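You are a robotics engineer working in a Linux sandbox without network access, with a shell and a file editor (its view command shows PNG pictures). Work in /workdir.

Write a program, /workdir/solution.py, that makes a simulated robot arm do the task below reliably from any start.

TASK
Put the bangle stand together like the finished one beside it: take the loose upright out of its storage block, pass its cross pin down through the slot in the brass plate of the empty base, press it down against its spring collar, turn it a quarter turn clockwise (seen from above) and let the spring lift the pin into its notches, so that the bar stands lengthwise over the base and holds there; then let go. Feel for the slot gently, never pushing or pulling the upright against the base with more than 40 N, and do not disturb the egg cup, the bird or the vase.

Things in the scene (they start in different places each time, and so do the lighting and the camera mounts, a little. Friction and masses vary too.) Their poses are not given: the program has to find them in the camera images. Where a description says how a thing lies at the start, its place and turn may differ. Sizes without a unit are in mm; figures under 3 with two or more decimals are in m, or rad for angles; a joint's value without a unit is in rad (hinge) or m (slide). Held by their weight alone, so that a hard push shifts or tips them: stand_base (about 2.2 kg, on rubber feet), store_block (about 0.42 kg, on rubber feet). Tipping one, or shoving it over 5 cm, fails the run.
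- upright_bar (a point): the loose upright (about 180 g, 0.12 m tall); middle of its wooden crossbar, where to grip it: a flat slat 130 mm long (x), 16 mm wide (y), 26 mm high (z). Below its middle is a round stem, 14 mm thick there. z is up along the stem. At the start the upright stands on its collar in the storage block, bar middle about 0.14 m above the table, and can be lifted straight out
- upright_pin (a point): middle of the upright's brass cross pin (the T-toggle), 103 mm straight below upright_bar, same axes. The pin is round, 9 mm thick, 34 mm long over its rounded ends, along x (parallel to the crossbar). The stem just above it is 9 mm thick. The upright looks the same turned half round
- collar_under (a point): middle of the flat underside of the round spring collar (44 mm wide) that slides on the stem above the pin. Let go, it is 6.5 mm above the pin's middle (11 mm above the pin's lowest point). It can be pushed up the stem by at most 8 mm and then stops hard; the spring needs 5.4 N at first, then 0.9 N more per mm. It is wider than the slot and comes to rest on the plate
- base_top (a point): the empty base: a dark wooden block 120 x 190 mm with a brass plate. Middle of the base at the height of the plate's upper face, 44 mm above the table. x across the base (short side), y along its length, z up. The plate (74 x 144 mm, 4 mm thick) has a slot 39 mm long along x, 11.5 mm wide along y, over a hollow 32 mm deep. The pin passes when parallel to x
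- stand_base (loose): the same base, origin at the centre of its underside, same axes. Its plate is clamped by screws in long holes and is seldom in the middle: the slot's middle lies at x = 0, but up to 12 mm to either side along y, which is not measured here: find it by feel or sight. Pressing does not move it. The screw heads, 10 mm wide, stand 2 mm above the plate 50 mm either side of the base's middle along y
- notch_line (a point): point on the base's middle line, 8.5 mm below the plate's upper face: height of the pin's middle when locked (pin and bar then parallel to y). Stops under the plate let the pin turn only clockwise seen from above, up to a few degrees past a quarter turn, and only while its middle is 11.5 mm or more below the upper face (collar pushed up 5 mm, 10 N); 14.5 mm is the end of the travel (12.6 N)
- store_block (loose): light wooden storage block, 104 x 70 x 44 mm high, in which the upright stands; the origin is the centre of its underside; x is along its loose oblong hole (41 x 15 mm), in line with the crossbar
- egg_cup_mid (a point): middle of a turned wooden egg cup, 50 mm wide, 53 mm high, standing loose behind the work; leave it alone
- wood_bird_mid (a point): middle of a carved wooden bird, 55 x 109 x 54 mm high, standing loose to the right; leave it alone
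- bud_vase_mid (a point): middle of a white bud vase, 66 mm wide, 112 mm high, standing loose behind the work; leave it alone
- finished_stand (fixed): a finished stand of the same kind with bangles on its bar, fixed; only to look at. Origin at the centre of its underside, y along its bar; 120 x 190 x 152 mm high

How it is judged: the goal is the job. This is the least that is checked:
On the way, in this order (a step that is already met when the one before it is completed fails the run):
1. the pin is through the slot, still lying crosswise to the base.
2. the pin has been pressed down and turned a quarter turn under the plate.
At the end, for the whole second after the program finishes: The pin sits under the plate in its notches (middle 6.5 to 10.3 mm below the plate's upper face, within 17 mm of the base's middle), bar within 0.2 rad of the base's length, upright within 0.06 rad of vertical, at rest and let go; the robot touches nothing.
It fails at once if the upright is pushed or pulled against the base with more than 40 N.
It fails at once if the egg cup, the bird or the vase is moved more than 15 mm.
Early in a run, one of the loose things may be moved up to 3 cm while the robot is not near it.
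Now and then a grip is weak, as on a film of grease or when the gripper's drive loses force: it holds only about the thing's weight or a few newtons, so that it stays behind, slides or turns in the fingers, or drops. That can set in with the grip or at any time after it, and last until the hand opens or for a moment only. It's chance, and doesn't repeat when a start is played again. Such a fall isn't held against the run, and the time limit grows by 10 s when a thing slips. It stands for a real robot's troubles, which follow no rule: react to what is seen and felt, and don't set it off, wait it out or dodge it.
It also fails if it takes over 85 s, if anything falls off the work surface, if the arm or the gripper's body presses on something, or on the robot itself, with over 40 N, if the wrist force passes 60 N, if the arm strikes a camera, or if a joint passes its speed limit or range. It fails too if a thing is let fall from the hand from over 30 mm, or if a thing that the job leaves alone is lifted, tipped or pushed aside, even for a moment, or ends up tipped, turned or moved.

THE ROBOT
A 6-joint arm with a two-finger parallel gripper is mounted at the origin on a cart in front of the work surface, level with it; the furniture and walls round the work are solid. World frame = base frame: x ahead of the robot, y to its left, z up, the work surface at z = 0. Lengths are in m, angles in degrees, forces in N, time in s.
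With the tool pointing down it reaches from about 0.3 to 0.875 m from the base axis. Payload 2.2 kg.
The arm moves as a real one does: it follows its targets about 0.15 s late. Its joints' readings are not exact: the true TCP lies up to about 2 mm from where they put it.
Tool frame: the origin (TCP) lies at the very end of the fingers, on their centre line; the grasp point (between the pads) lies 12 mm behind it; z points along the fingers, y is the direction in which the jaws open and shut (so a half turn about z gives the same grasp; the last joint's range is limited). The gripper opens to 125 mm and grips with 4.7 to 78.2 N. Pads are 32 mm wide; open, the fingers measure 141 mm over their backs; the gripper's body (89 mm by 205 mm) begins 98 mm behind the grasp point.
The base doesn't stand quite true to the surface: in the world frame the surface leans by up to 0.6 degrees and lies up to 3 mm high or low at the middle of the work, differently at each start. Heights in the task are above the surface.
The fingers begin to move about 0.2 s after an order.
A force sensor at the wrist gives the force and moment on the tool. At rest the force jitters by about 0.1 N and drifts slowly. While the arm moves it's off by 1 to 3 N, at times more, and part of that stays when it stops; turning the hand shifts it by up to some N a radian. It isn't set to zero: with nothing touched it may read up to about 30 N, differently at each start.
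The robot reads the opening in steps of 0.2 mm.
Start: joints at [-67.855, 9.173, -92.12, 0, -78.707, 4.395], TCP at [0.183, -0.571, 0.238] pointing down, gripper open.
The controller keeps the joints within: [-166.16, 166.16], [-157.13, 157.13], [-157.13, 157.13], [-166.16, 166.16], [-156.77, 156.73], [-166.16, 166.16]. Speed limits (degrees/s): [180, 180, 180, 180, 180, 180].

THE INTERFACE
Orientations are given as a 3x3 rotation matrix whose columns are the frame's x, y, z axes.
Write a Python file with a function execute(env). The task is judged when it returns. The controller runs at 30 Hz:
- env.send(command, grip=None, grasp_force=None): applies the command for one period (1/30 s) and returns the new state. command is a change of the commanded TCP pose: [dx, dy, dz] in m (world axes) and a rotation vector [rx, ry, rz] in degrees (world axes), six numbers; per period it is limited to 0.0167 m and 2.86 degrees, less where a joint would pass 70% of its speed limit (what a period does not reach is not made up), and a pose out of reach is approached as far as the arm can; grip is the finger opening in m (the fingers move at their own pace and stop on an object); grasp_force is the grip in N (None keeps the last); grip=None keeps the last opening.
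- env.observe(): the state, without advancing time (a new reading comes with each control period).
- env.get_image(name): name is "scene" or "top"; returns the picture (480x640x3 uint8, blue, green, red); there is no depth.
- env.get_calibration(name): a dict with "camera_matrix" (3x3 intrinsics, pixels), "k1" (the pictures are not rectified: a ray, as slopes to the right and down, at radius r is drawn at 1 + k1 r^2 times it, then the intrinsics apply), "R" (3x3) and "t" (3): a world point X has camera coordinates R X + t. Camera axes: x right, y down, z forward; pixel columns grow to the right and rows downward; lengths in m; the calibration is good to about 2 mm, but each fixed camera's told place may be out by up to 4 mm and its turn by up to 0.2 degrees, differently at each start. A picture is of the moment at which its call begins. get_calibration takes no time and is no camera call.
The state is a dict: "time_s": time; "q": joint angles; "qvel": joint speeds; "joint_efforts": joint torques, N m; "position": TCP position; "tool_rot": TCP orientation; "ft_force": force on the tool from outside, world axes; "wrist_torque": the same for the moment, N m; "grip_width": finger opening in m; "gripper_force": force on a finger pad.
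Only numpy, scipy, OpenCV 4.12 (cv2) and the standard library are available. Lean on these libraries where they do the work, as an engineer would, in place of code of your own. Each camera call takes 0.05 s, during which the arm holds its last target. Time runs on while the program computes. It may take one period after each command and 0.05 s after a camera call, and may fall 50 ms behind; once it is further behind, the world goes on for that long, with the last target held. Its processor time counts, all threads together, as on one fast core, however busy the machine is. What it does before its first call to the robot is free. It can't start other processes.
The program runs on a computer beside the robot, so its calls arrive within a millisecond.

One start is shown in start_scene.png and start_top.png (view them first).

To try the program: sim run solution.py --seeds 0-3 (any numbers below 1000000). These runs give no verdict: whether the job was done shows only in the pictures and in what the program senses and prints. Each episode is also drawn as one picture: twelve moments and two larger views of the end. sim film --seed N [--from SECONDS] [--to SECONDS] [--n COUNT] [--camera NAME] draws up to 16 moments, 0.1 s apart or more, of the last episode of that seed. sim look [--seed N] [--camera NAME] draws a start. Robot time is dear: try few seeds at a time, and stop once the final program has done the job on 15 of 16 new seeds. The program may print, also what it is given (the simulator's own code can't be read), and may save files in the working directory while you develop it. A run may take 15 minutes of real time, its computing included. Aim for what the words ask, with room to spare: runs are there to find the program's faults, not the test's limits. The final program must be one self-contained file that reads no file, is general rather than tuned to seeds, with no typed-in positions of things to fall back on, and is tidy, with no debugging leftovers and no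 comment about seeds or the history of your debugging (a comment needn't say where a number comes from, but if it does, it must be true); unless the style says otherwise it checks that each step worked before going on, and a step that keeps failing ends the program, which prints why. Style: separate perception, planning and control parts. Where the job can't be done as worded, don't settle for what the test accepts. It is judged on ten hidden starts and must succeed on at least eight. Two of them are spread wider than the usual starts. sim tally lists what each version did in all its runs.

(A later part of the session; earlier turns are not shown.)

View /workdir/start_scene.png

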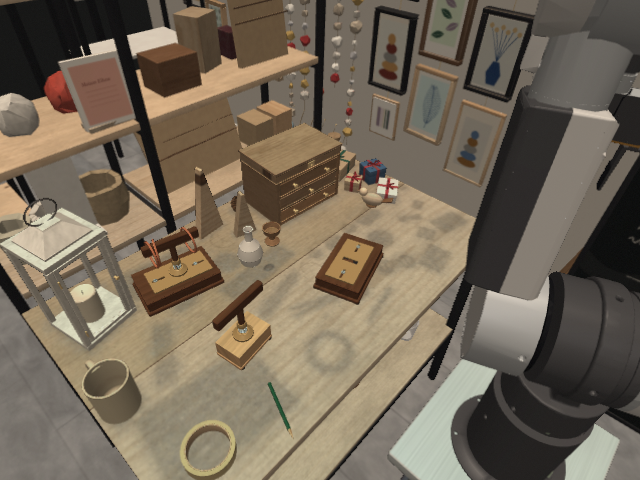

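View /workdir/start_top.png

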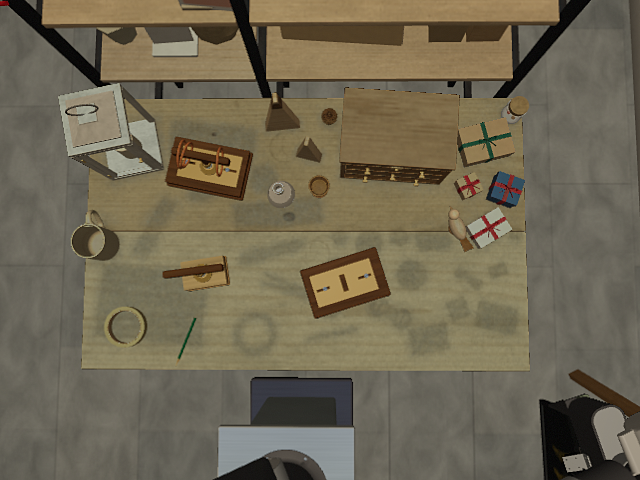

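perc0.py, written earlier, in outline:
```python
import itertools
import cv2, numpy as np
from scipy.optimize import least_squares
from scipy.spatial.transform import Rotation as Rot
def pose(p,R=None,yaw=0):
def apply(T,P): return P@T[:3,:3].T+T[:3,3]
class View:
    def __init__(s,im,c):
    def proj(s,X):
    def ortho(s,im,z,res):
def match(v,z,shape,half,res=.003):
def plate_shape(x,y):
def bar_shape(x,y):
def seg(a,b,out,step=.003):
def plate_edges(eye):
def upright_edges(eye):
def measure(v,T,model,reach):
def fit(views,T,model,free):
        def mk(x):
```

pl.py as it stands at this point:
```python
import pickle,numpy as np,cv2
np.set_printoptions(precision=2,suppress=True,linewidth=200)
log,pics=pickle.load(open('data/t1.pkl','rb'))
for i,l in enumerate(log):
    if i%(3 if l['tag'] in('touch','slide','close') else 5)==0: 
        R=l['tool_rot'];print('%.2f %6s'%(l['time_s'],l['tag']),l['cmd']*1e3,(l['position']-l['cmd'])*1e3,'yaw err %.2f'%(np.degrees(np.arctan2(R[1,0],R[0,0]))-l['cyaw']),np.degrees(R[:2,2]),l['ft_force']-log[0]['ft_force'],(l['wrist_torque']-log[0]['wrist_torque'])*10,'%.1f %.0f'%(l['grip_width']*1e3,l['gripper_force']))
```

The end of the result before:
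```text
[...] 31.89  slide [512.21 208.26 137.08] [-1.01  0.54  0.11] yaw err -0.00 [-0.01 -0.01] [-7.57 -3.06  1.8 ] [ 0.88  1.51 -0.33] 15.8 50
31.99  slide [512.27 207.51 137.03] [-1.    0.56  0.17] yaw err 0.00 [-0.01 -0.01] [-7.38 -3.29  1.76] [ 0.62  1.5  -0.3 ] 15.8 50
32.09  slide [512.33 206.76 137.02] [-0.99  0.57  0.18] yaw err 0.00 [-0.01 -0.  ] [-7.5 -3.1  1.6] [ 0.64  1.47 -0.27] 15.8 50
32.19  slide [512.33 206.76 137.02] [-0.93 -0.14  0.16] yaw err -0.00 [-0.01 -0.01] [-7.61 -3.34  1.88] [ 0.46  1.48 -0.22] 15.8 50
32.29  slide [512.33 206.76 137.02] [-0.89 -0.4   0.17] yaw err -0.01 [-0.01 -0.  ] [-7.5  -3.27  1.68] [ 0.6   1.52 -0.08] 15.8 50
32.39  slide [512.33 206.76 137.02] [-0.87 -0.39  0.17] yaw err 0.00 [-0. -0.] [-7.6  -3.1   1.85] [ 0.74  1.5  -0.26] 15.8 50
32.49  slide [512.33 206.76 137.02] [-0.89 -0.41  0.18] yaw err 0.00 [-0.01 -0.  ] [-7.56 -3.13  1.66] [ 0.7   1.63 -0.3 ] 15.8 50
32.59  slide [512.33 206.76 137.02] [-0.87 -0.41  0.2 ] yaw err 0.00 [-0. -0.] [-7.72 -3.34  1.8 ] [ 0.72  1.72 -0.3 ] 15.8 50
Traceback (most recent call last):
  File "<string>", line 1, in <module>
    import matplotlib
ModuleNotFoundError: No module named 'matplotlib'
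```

```bash
cd /workdir; cat > v3.py <<'E'
import pickle,cv2,numpy as np
from perc0 import *
log,pics=pickle.load(open('data/t1.pkl','rb'))
T={'top':[],'scene':[]}
for n,st,im,c,tag in pics[2:]:
    v=View(im,c); u=v.proj(st['position']-[0,0,.02]).astype(int); R=60
    t=cv2.resize(im[u[1]-R:u[1]+R,u[0]-R:u[0]+R],None,fx=4,fy=4,interpolation=cv2.INTER_CUBIC); cv2.putText(t,tag,(5,20),0,.7,(0,255,255),2); T[n].append(t)
cv2.imwrite('pics/a.png',np.vstack([np.hstack(T['scene'][:4]),np.hstack(T['scene'][4:8]),np.hstack([T['top'][i] for i in(0,3,4,5)])]))
E
python3 v3.py
```

View /workdir/pics/a.png

View /workdir/pics/film_9_0.png

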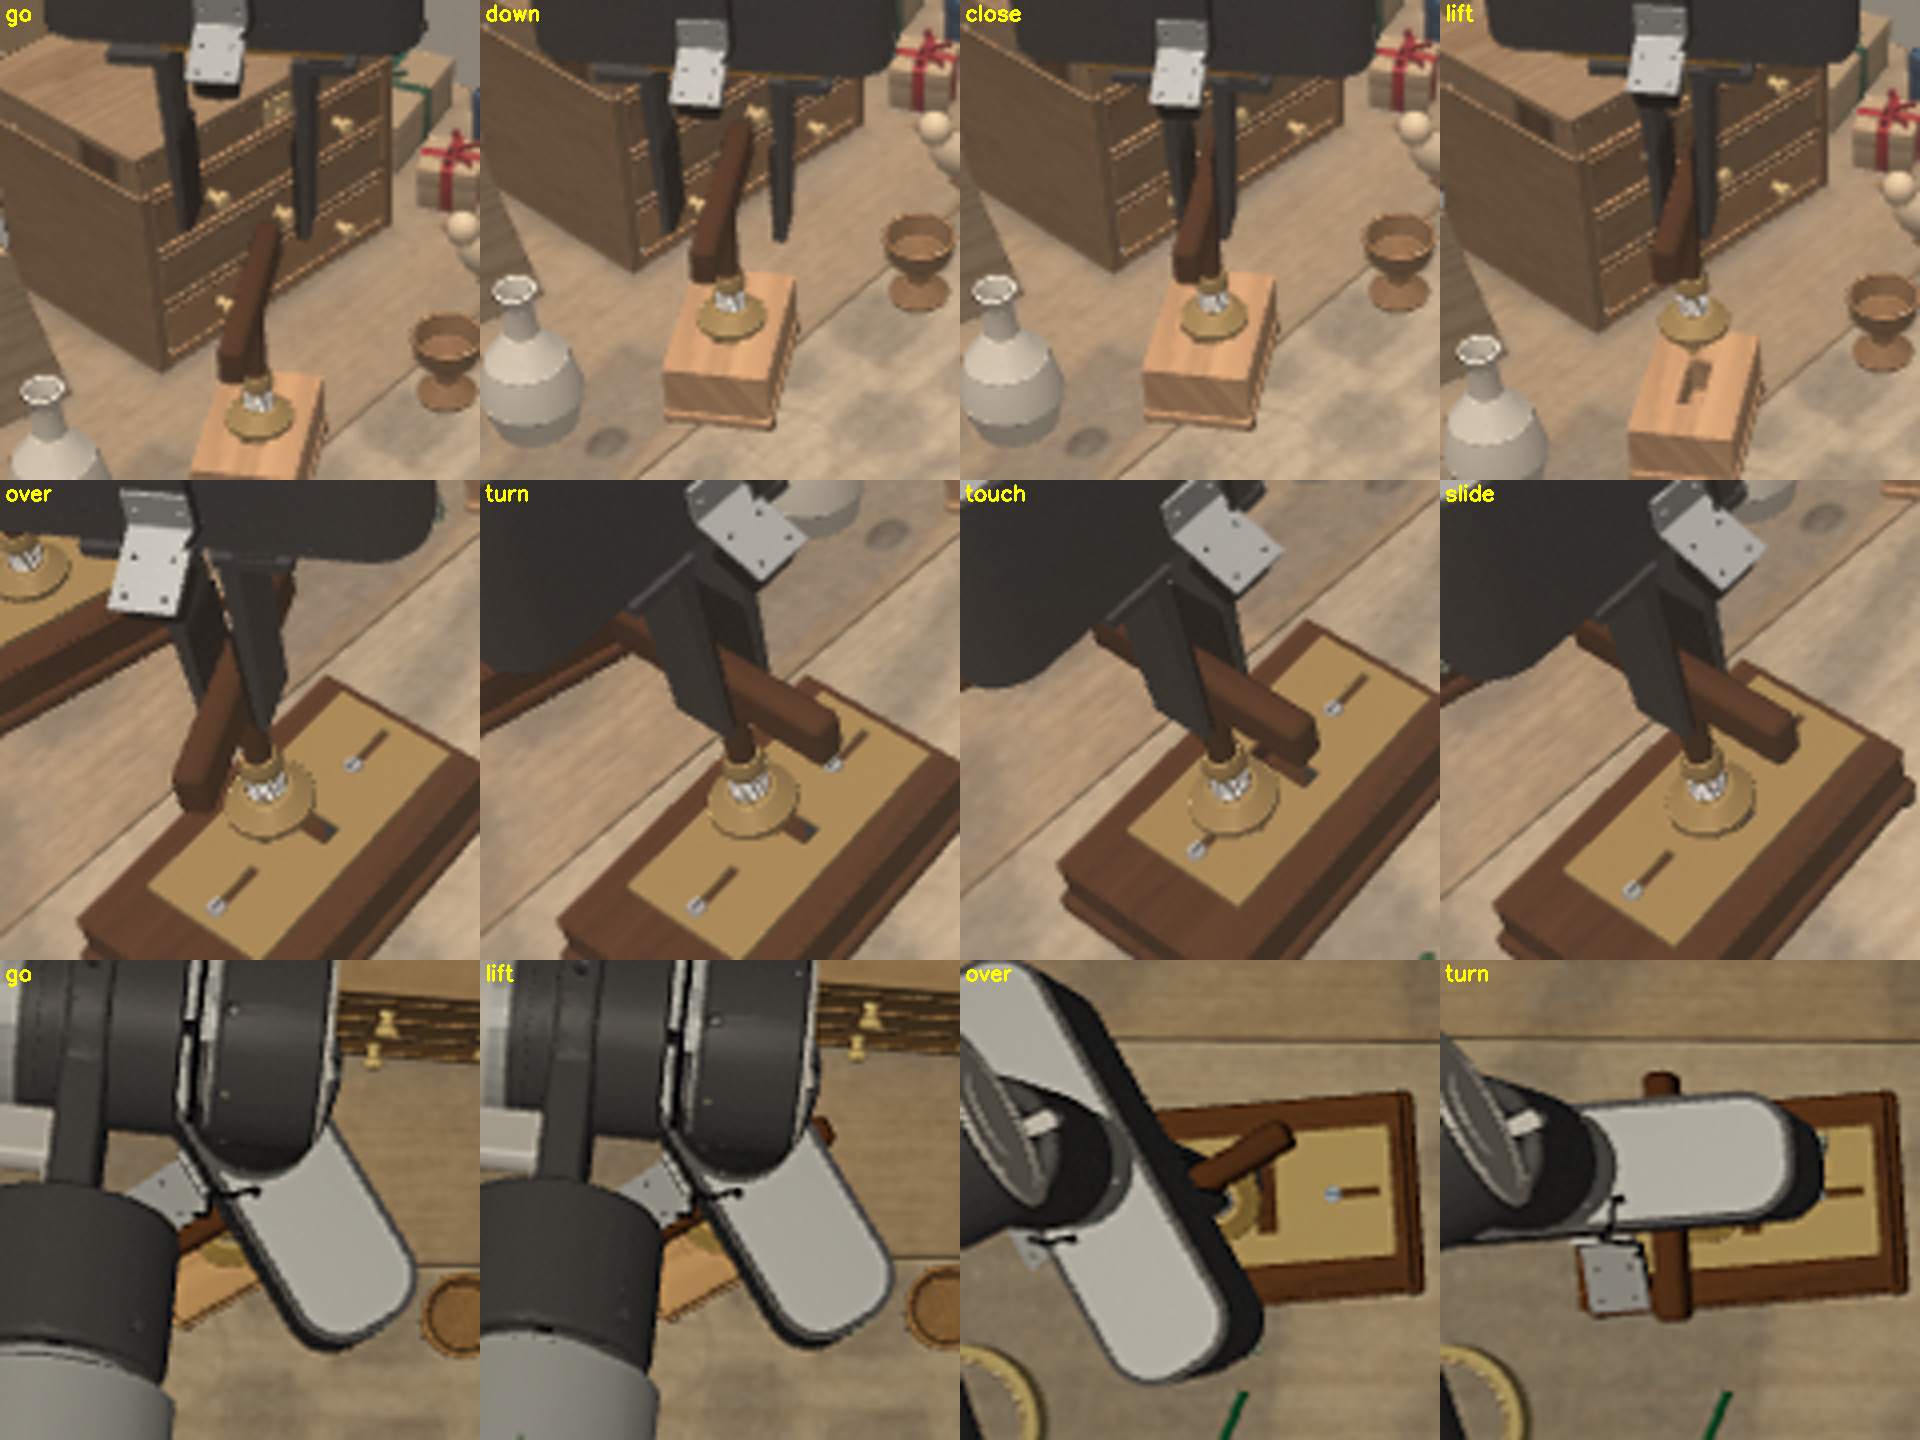

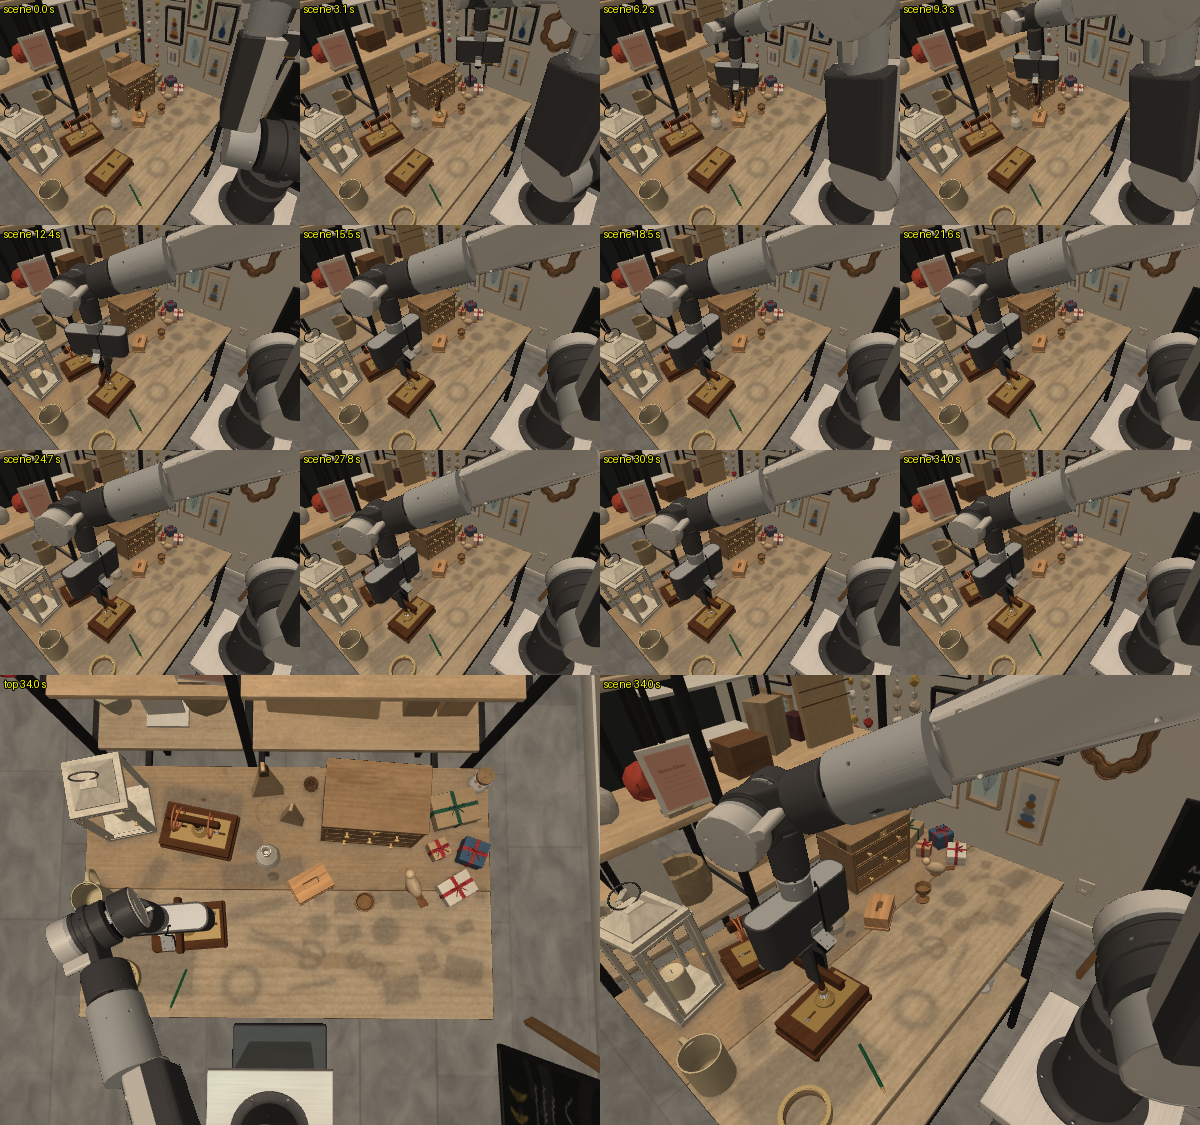

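```bash
cd /workdir; cat > e1.py <<'E'
from perc0 import *
import perc0,pickle,glob
np.set_printoptions(precision=2,suppress=True,linewidth=170)
def pe(eye):
    e=[]
    for s in(-1,1):
        e+=[seg((s*.037,-.068,0),(s*.037,.068,0),(-s,0,0)),seg((-.033,s*.072,0),(.033,s*.072,0),(0,-s,0))]
        e+=[seg((-.016,s*.00575,0),(.016,s*.00575,0),(0,s,0),.002),seg((s*.0195,-.003,0),(s*.0195,.003,0),(s,0,0),.001)]
    return np.vstack(e)
def ue(r):
  def f(eye):
    e=[];I=np.eye(3);C=H-r
    for k in range(3):
        i,j=[a for a in range(3) if a!=k]
        for si,sj in itertools.product((-1,1),repeat=2):
            m=si*C[i]*I[i]+sj*C[j]*I[j]; n=np.cross(I[k],eye-m); n/=np.linalg.norm(n); n*=np.sign(n[i]*si)
            if n[j]*sj>0:
                d=(C[k]-.001)*I[k]; e.append(seg(m+r*n-d,m+r*n+d,n,.003 if k==0 else .002))
    side=np.cross(eye,I[2]); side/=np.linalg.norm(side)
    if abs(eye[2])<.9*np.linalg.norm(eye):
      for s in(-1,1): e.append(seg(s*.007*side-.03*I[2],s*.007*side-.055*I[2],s*side,.002))
    return np.vstack(e)
  return f
for f in sorted(glob.glob('data/g_*.pkl')):
    d=pickle.load(open(f,'rb')); V=[View(d[n],d[n+'_cal']) for n in('top','scene')]
    m,p,yaw=match(V[0],PLATE_Z,plate_shape,.1); T=pose(p,yaw=yaw)
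    for v in V:
        T,_,_=fit([v],T,plate_edges,[0,1,3]); P,u,n,_=measure(v,T,pe,2); r=((u-v.proj(apply(T,P)))*n).sum(1)
        eye=apply(np.linalg.inv(T),v.eye); s=''
        for nm,a,val in(('px',0,.037),('py',1,.072),('sy',1,.00575),('sx',0,.0195)):
            for sg,l in((1,'near'),(-1,'far')):
                k=np.isclose(P[:,a],sg*np.sign(eye[a])*val); s+=' %s-%s %5.2f'%(nm,l,np.median(r[k]) if k.any() else 9)
        print(s)
    m,p,yaw=match(V[0],BAR_Z+.005,bar_shape,.09); T=pose(p-[0,0,.005],yaw=yaw)
    for v in V:
        s='   bar'
        for r in(.001,.002,.003,.004,.005):
            T,res,M=fit([v],T,ue(r),[0,1,3]); s+=' | %.2f %.2f %.1f'%(np.median(abs(res)),np.median(res),np.degrees(np.arctan2(T[1,0],T[0,0])))
        print(s)
E
python3 e1.py
```

```bash
cd /workdir; cat > k1.py <<'E'
import pickle,numpy as np
from scipy.optimize import least_squares
from scipy.spatial.transform import Rotation as Rot
log,pics=pickle.load(open('data/t1.pkl','rb'))
L=log[::10]
def fk(q,p,s):
    q=np.radians(q)*s; T=np.eye(4)
    for ax,a,off in zip('zyyzyz',q,[(0,0,0),(p[0],0,p[1]),(0,0,p[2]),(p[3],p[6],p[4]),(0,0,0),(p[7],0,p[5])]):
        A=np.eye(4);A[:3,3]=off;A[:3,:3]=Rot.from_euler(ax,a).as_matrix();T=T@A
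    return T
import itertools
for s in itertools.product((1,-1),repeat=5):
    s=np.array((1,)+s)
    e=[(Rot.from_matrix(fk(l['q'],np.zeros(8),s)[:3,:3].T@l['tool_rot'])) for l in L[::5]]
    sp=max((e[0].inv()*x).magnitude() for x in e)
    if sp<.003:
        r=least_squares(lambda p:np.concatenate([fk(l['q'],p,s)[:3,3]-l['position'] for l in L]),np.zeros(8))
        print(s,sp,e[0].as_rotvec(degrees=True),r.x.round(4),np.abs(r.fun).max())
print([l['q'].round(1) for l in L[:50:7]])
E
python3 k1.py
```

```text
 px-near -0.11 px-far -0.13 py-near -0.15 py-far -0.09 sy-near  0.12 sy-far -0.07 sx-near  0.10 sx-far  0.04
 px-near  0.06 px-far  0.04 py-near  0.00 py-far  0.01 sy-near -0.13 sy-far -0.52 sx-near  0.07 sx-far  0.00
   bar | 0.17 0.09 67.5 | 0.14 0.07 67.7 | 0.11 0.04 67.8 | 0.11 -0.00 67.8 | 0.07 -0.01 68.0
   bar | 0.46 0.43 67.8 | 0.35 0.32 67.6 | 0.23 0.19 67.3 | 0.12 0.04 67.4 | 0.16 -0.12 67.4
 px-near -0.17 px-far -0.19 py-near -0.31 py-far -0.33 sy-near  0.08 sy-far -0.03 sx-near  0.15 sx-far -0.06
 px-near -0.13 px-far -0.13 py-near -0.10 py-far -0.12 sy-near  0.05 sy-far -0.16 sx-near  0.31 sx-far -0.26
   bar | 0.25 0.24 121.0 | 0.20 0.18 120.9 | 0.14 0.11 120.8 | 0.10 0.04 120.7 | 0.08 -0.01 120.6
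   bar | 0.20 0.00 121.2 | 0.19 -0.01 121.0 | 0.18 -0.03 120.8 | 0.17 -0.04 120.7 | 0.14 -0.05 120.4
 px-near -0.11 px-far -0.12 py-near -0.10 py-far -0.13 sy-near -0.04 sy-far  0.02 sx-near -0.02 sx-far  0.05
 px-near  0.04 px-far  0.04 py-near  0.02 py-far -0.00 sy-near  0.07 sy-far -0.23 sx-near  0.06 sx-far -0.39
   bar | 0.30 0.27 110.9 | 0.21 0.19 111.2 | 0.13 0.11 111.4 | 0.10 0.06 111.6 | 0.10 -0.03 111.8
   bar | 0.24 0.17 113.4 | 0.19 0.12 112.9 | 0.16 0.14 112.3 | 0.10 0.07 111.9 | 0.11 -0.04 111.6
 px-near -0.09 px-far -0.10 py-near -0.14 py-far -0.14 sy-near  0.11 sy-far -0.06 sx-near -0.04 sx-far  0.08
 px-near -0.08 px-far -0.11 py-near  0.06 py-far  0.05 sy-near  0.17 sy-far -0.07 sx-near  0.32 sx-far -0.29
   bar | 0.25 0.22 74.4 | 0.18 0.14 74.4 | 0.15 0.10 74.3 | 0.08 0.03 74.2 | 0.08 -0.04 74.2
   bar | 0.35 0.30 76.3 | 0.29 0.27 75.5 | 0.21 0.19 74.7 | 0.10 0.08 74.3 | 0.12 -0.05 74.0
 px-near -0.12 px-far -0.15 py-near -0.08 py-far -0.09 sy-near  0.05 sy-far  0.04 sx-near  0.01 sx-far -0.03
 px-near -0.04 px-far -0.06 py-near  0.16 py-far  0.20 sy-near  0.21 sy-far -0.23 sx-near  0.15 sx-far -0.28
   bar | 0.15 0.09 92.0 | 0.13 0.02 92.1 | 0.11 -0.01 92.2 | 0.11 -0.07 92.3 | 0.14 -0.10 92.3
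   bar | 0.29 0.24 93.1 | 0.24 0.19 92.2 | 0.17 0.12 91.8 | 0.12 -0.03 91.6 | 0.21 -0.19 91.3
 px-near -0.12 px-far -0.11 py-near -0.16 py-far -0.14 sy-near  0.03 sy-far  0.00 sx-near  0.09 sx-far -0.02
 px-near -0.03 px-far -0.07 py-near -0.26 py-far -0.27 sy-near  0.14 sy-far -0.02 sx-near  0.22 sx-far -0.27
   bar | 0.15 0.10 79.3 | 0.15 0.07 79.2 | 0.12 0.06 79.2 | 0.13 0.05 79.2 | 0.09 0.01 79.1
   bar | 0.28 0.26 80.6 | 0.20 0.19 80.0 | 0.12 0.07 79.6 | 0.11 -0.04 79.4 | 0.17 -0.16 79.1
 px-near -0.15 px-far -0.18 py-near -0.21 py-far -0.23 sy-near  0.05 sy-far -0.15 sx-near -0.03 sx-far -0.03
 px-near -0.04 px-far -0.05 py-near -0.13 py-far -0.18 sy-near  0.08 sy-far  0.01 sx-near  0.27 sx-far -0.39
   bar | 0.16 0.11 94.8 | 0.13 0.08 94.7 | 0.13 0.07 94.7 | 0.09 0.05 94.7 | 0.07 0.02 94.7
   bar | 0.38 0.34 96.4 | 0.30 0.29 95.9 | 0.24 0.24 95.4 | 0.15 0.14 95.0 | 0.07 0.02 94.8
 px-near -0.13 px-far -0.16 py-near -0.19 py-far -0.17 sy-near  0.09 sy-far  0.02 sx-near  0.02 sx-far  0.09
 px-near -0.07 px-far -0.05 py-near -0.28 py-far -0.33 sy-near  0.20 sy-far -0.05 sx-near  0.27 sx-far -0.20
   bar | 0.14 0.08 133.0 | 0.11 0.04 133.0 | 0.10 -0.02 132.9 | 0.10 -0.06 132.8 | 0.11 -0.09 132.8
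   bar | 0.12 -0.05 132.5 | 0.13 -0.08 132.6 | 0.12 -0.10 132.7 | 0.14 -0.14 132.7 | 0.17 -0.17 132.8
```

```text
[ 1  1 -1  1 -1  1] 4.907741908165817e-16 [ 9.98855378e-15 -1.49618555e-15  1.80000000e+02] [-0.0075  0.3418  0.4041  0.      0.5443  0.3957 -0.046  -0.0076] 7.647539592081642e-05
[array([-67.9,   9.2, -92.7,   0.1, -78.7,   4.4]), array([ -27.1,    0.8, -101.2,   -0. ,  -78.1,   32. ]), array([ -5.3,  15.4, -90.3,  -0. , -74.2,  53.7]), array([ -5.3,  18.3, -93.8,   0. , -67.9,  53.7]), array([ -5.3,  16.1, -91.4,  -0. , -72.5,  53.7]), array([  27.7,    5.9, -104.3,   -0. ,  -69.9,   86.7]), array([  27.7,    5.9, -104.2,   -0. ,  -69.9,   23. ]), array([  27.8,    5.6, -104.6,    0. ,  -69.9,   23.1])]
```

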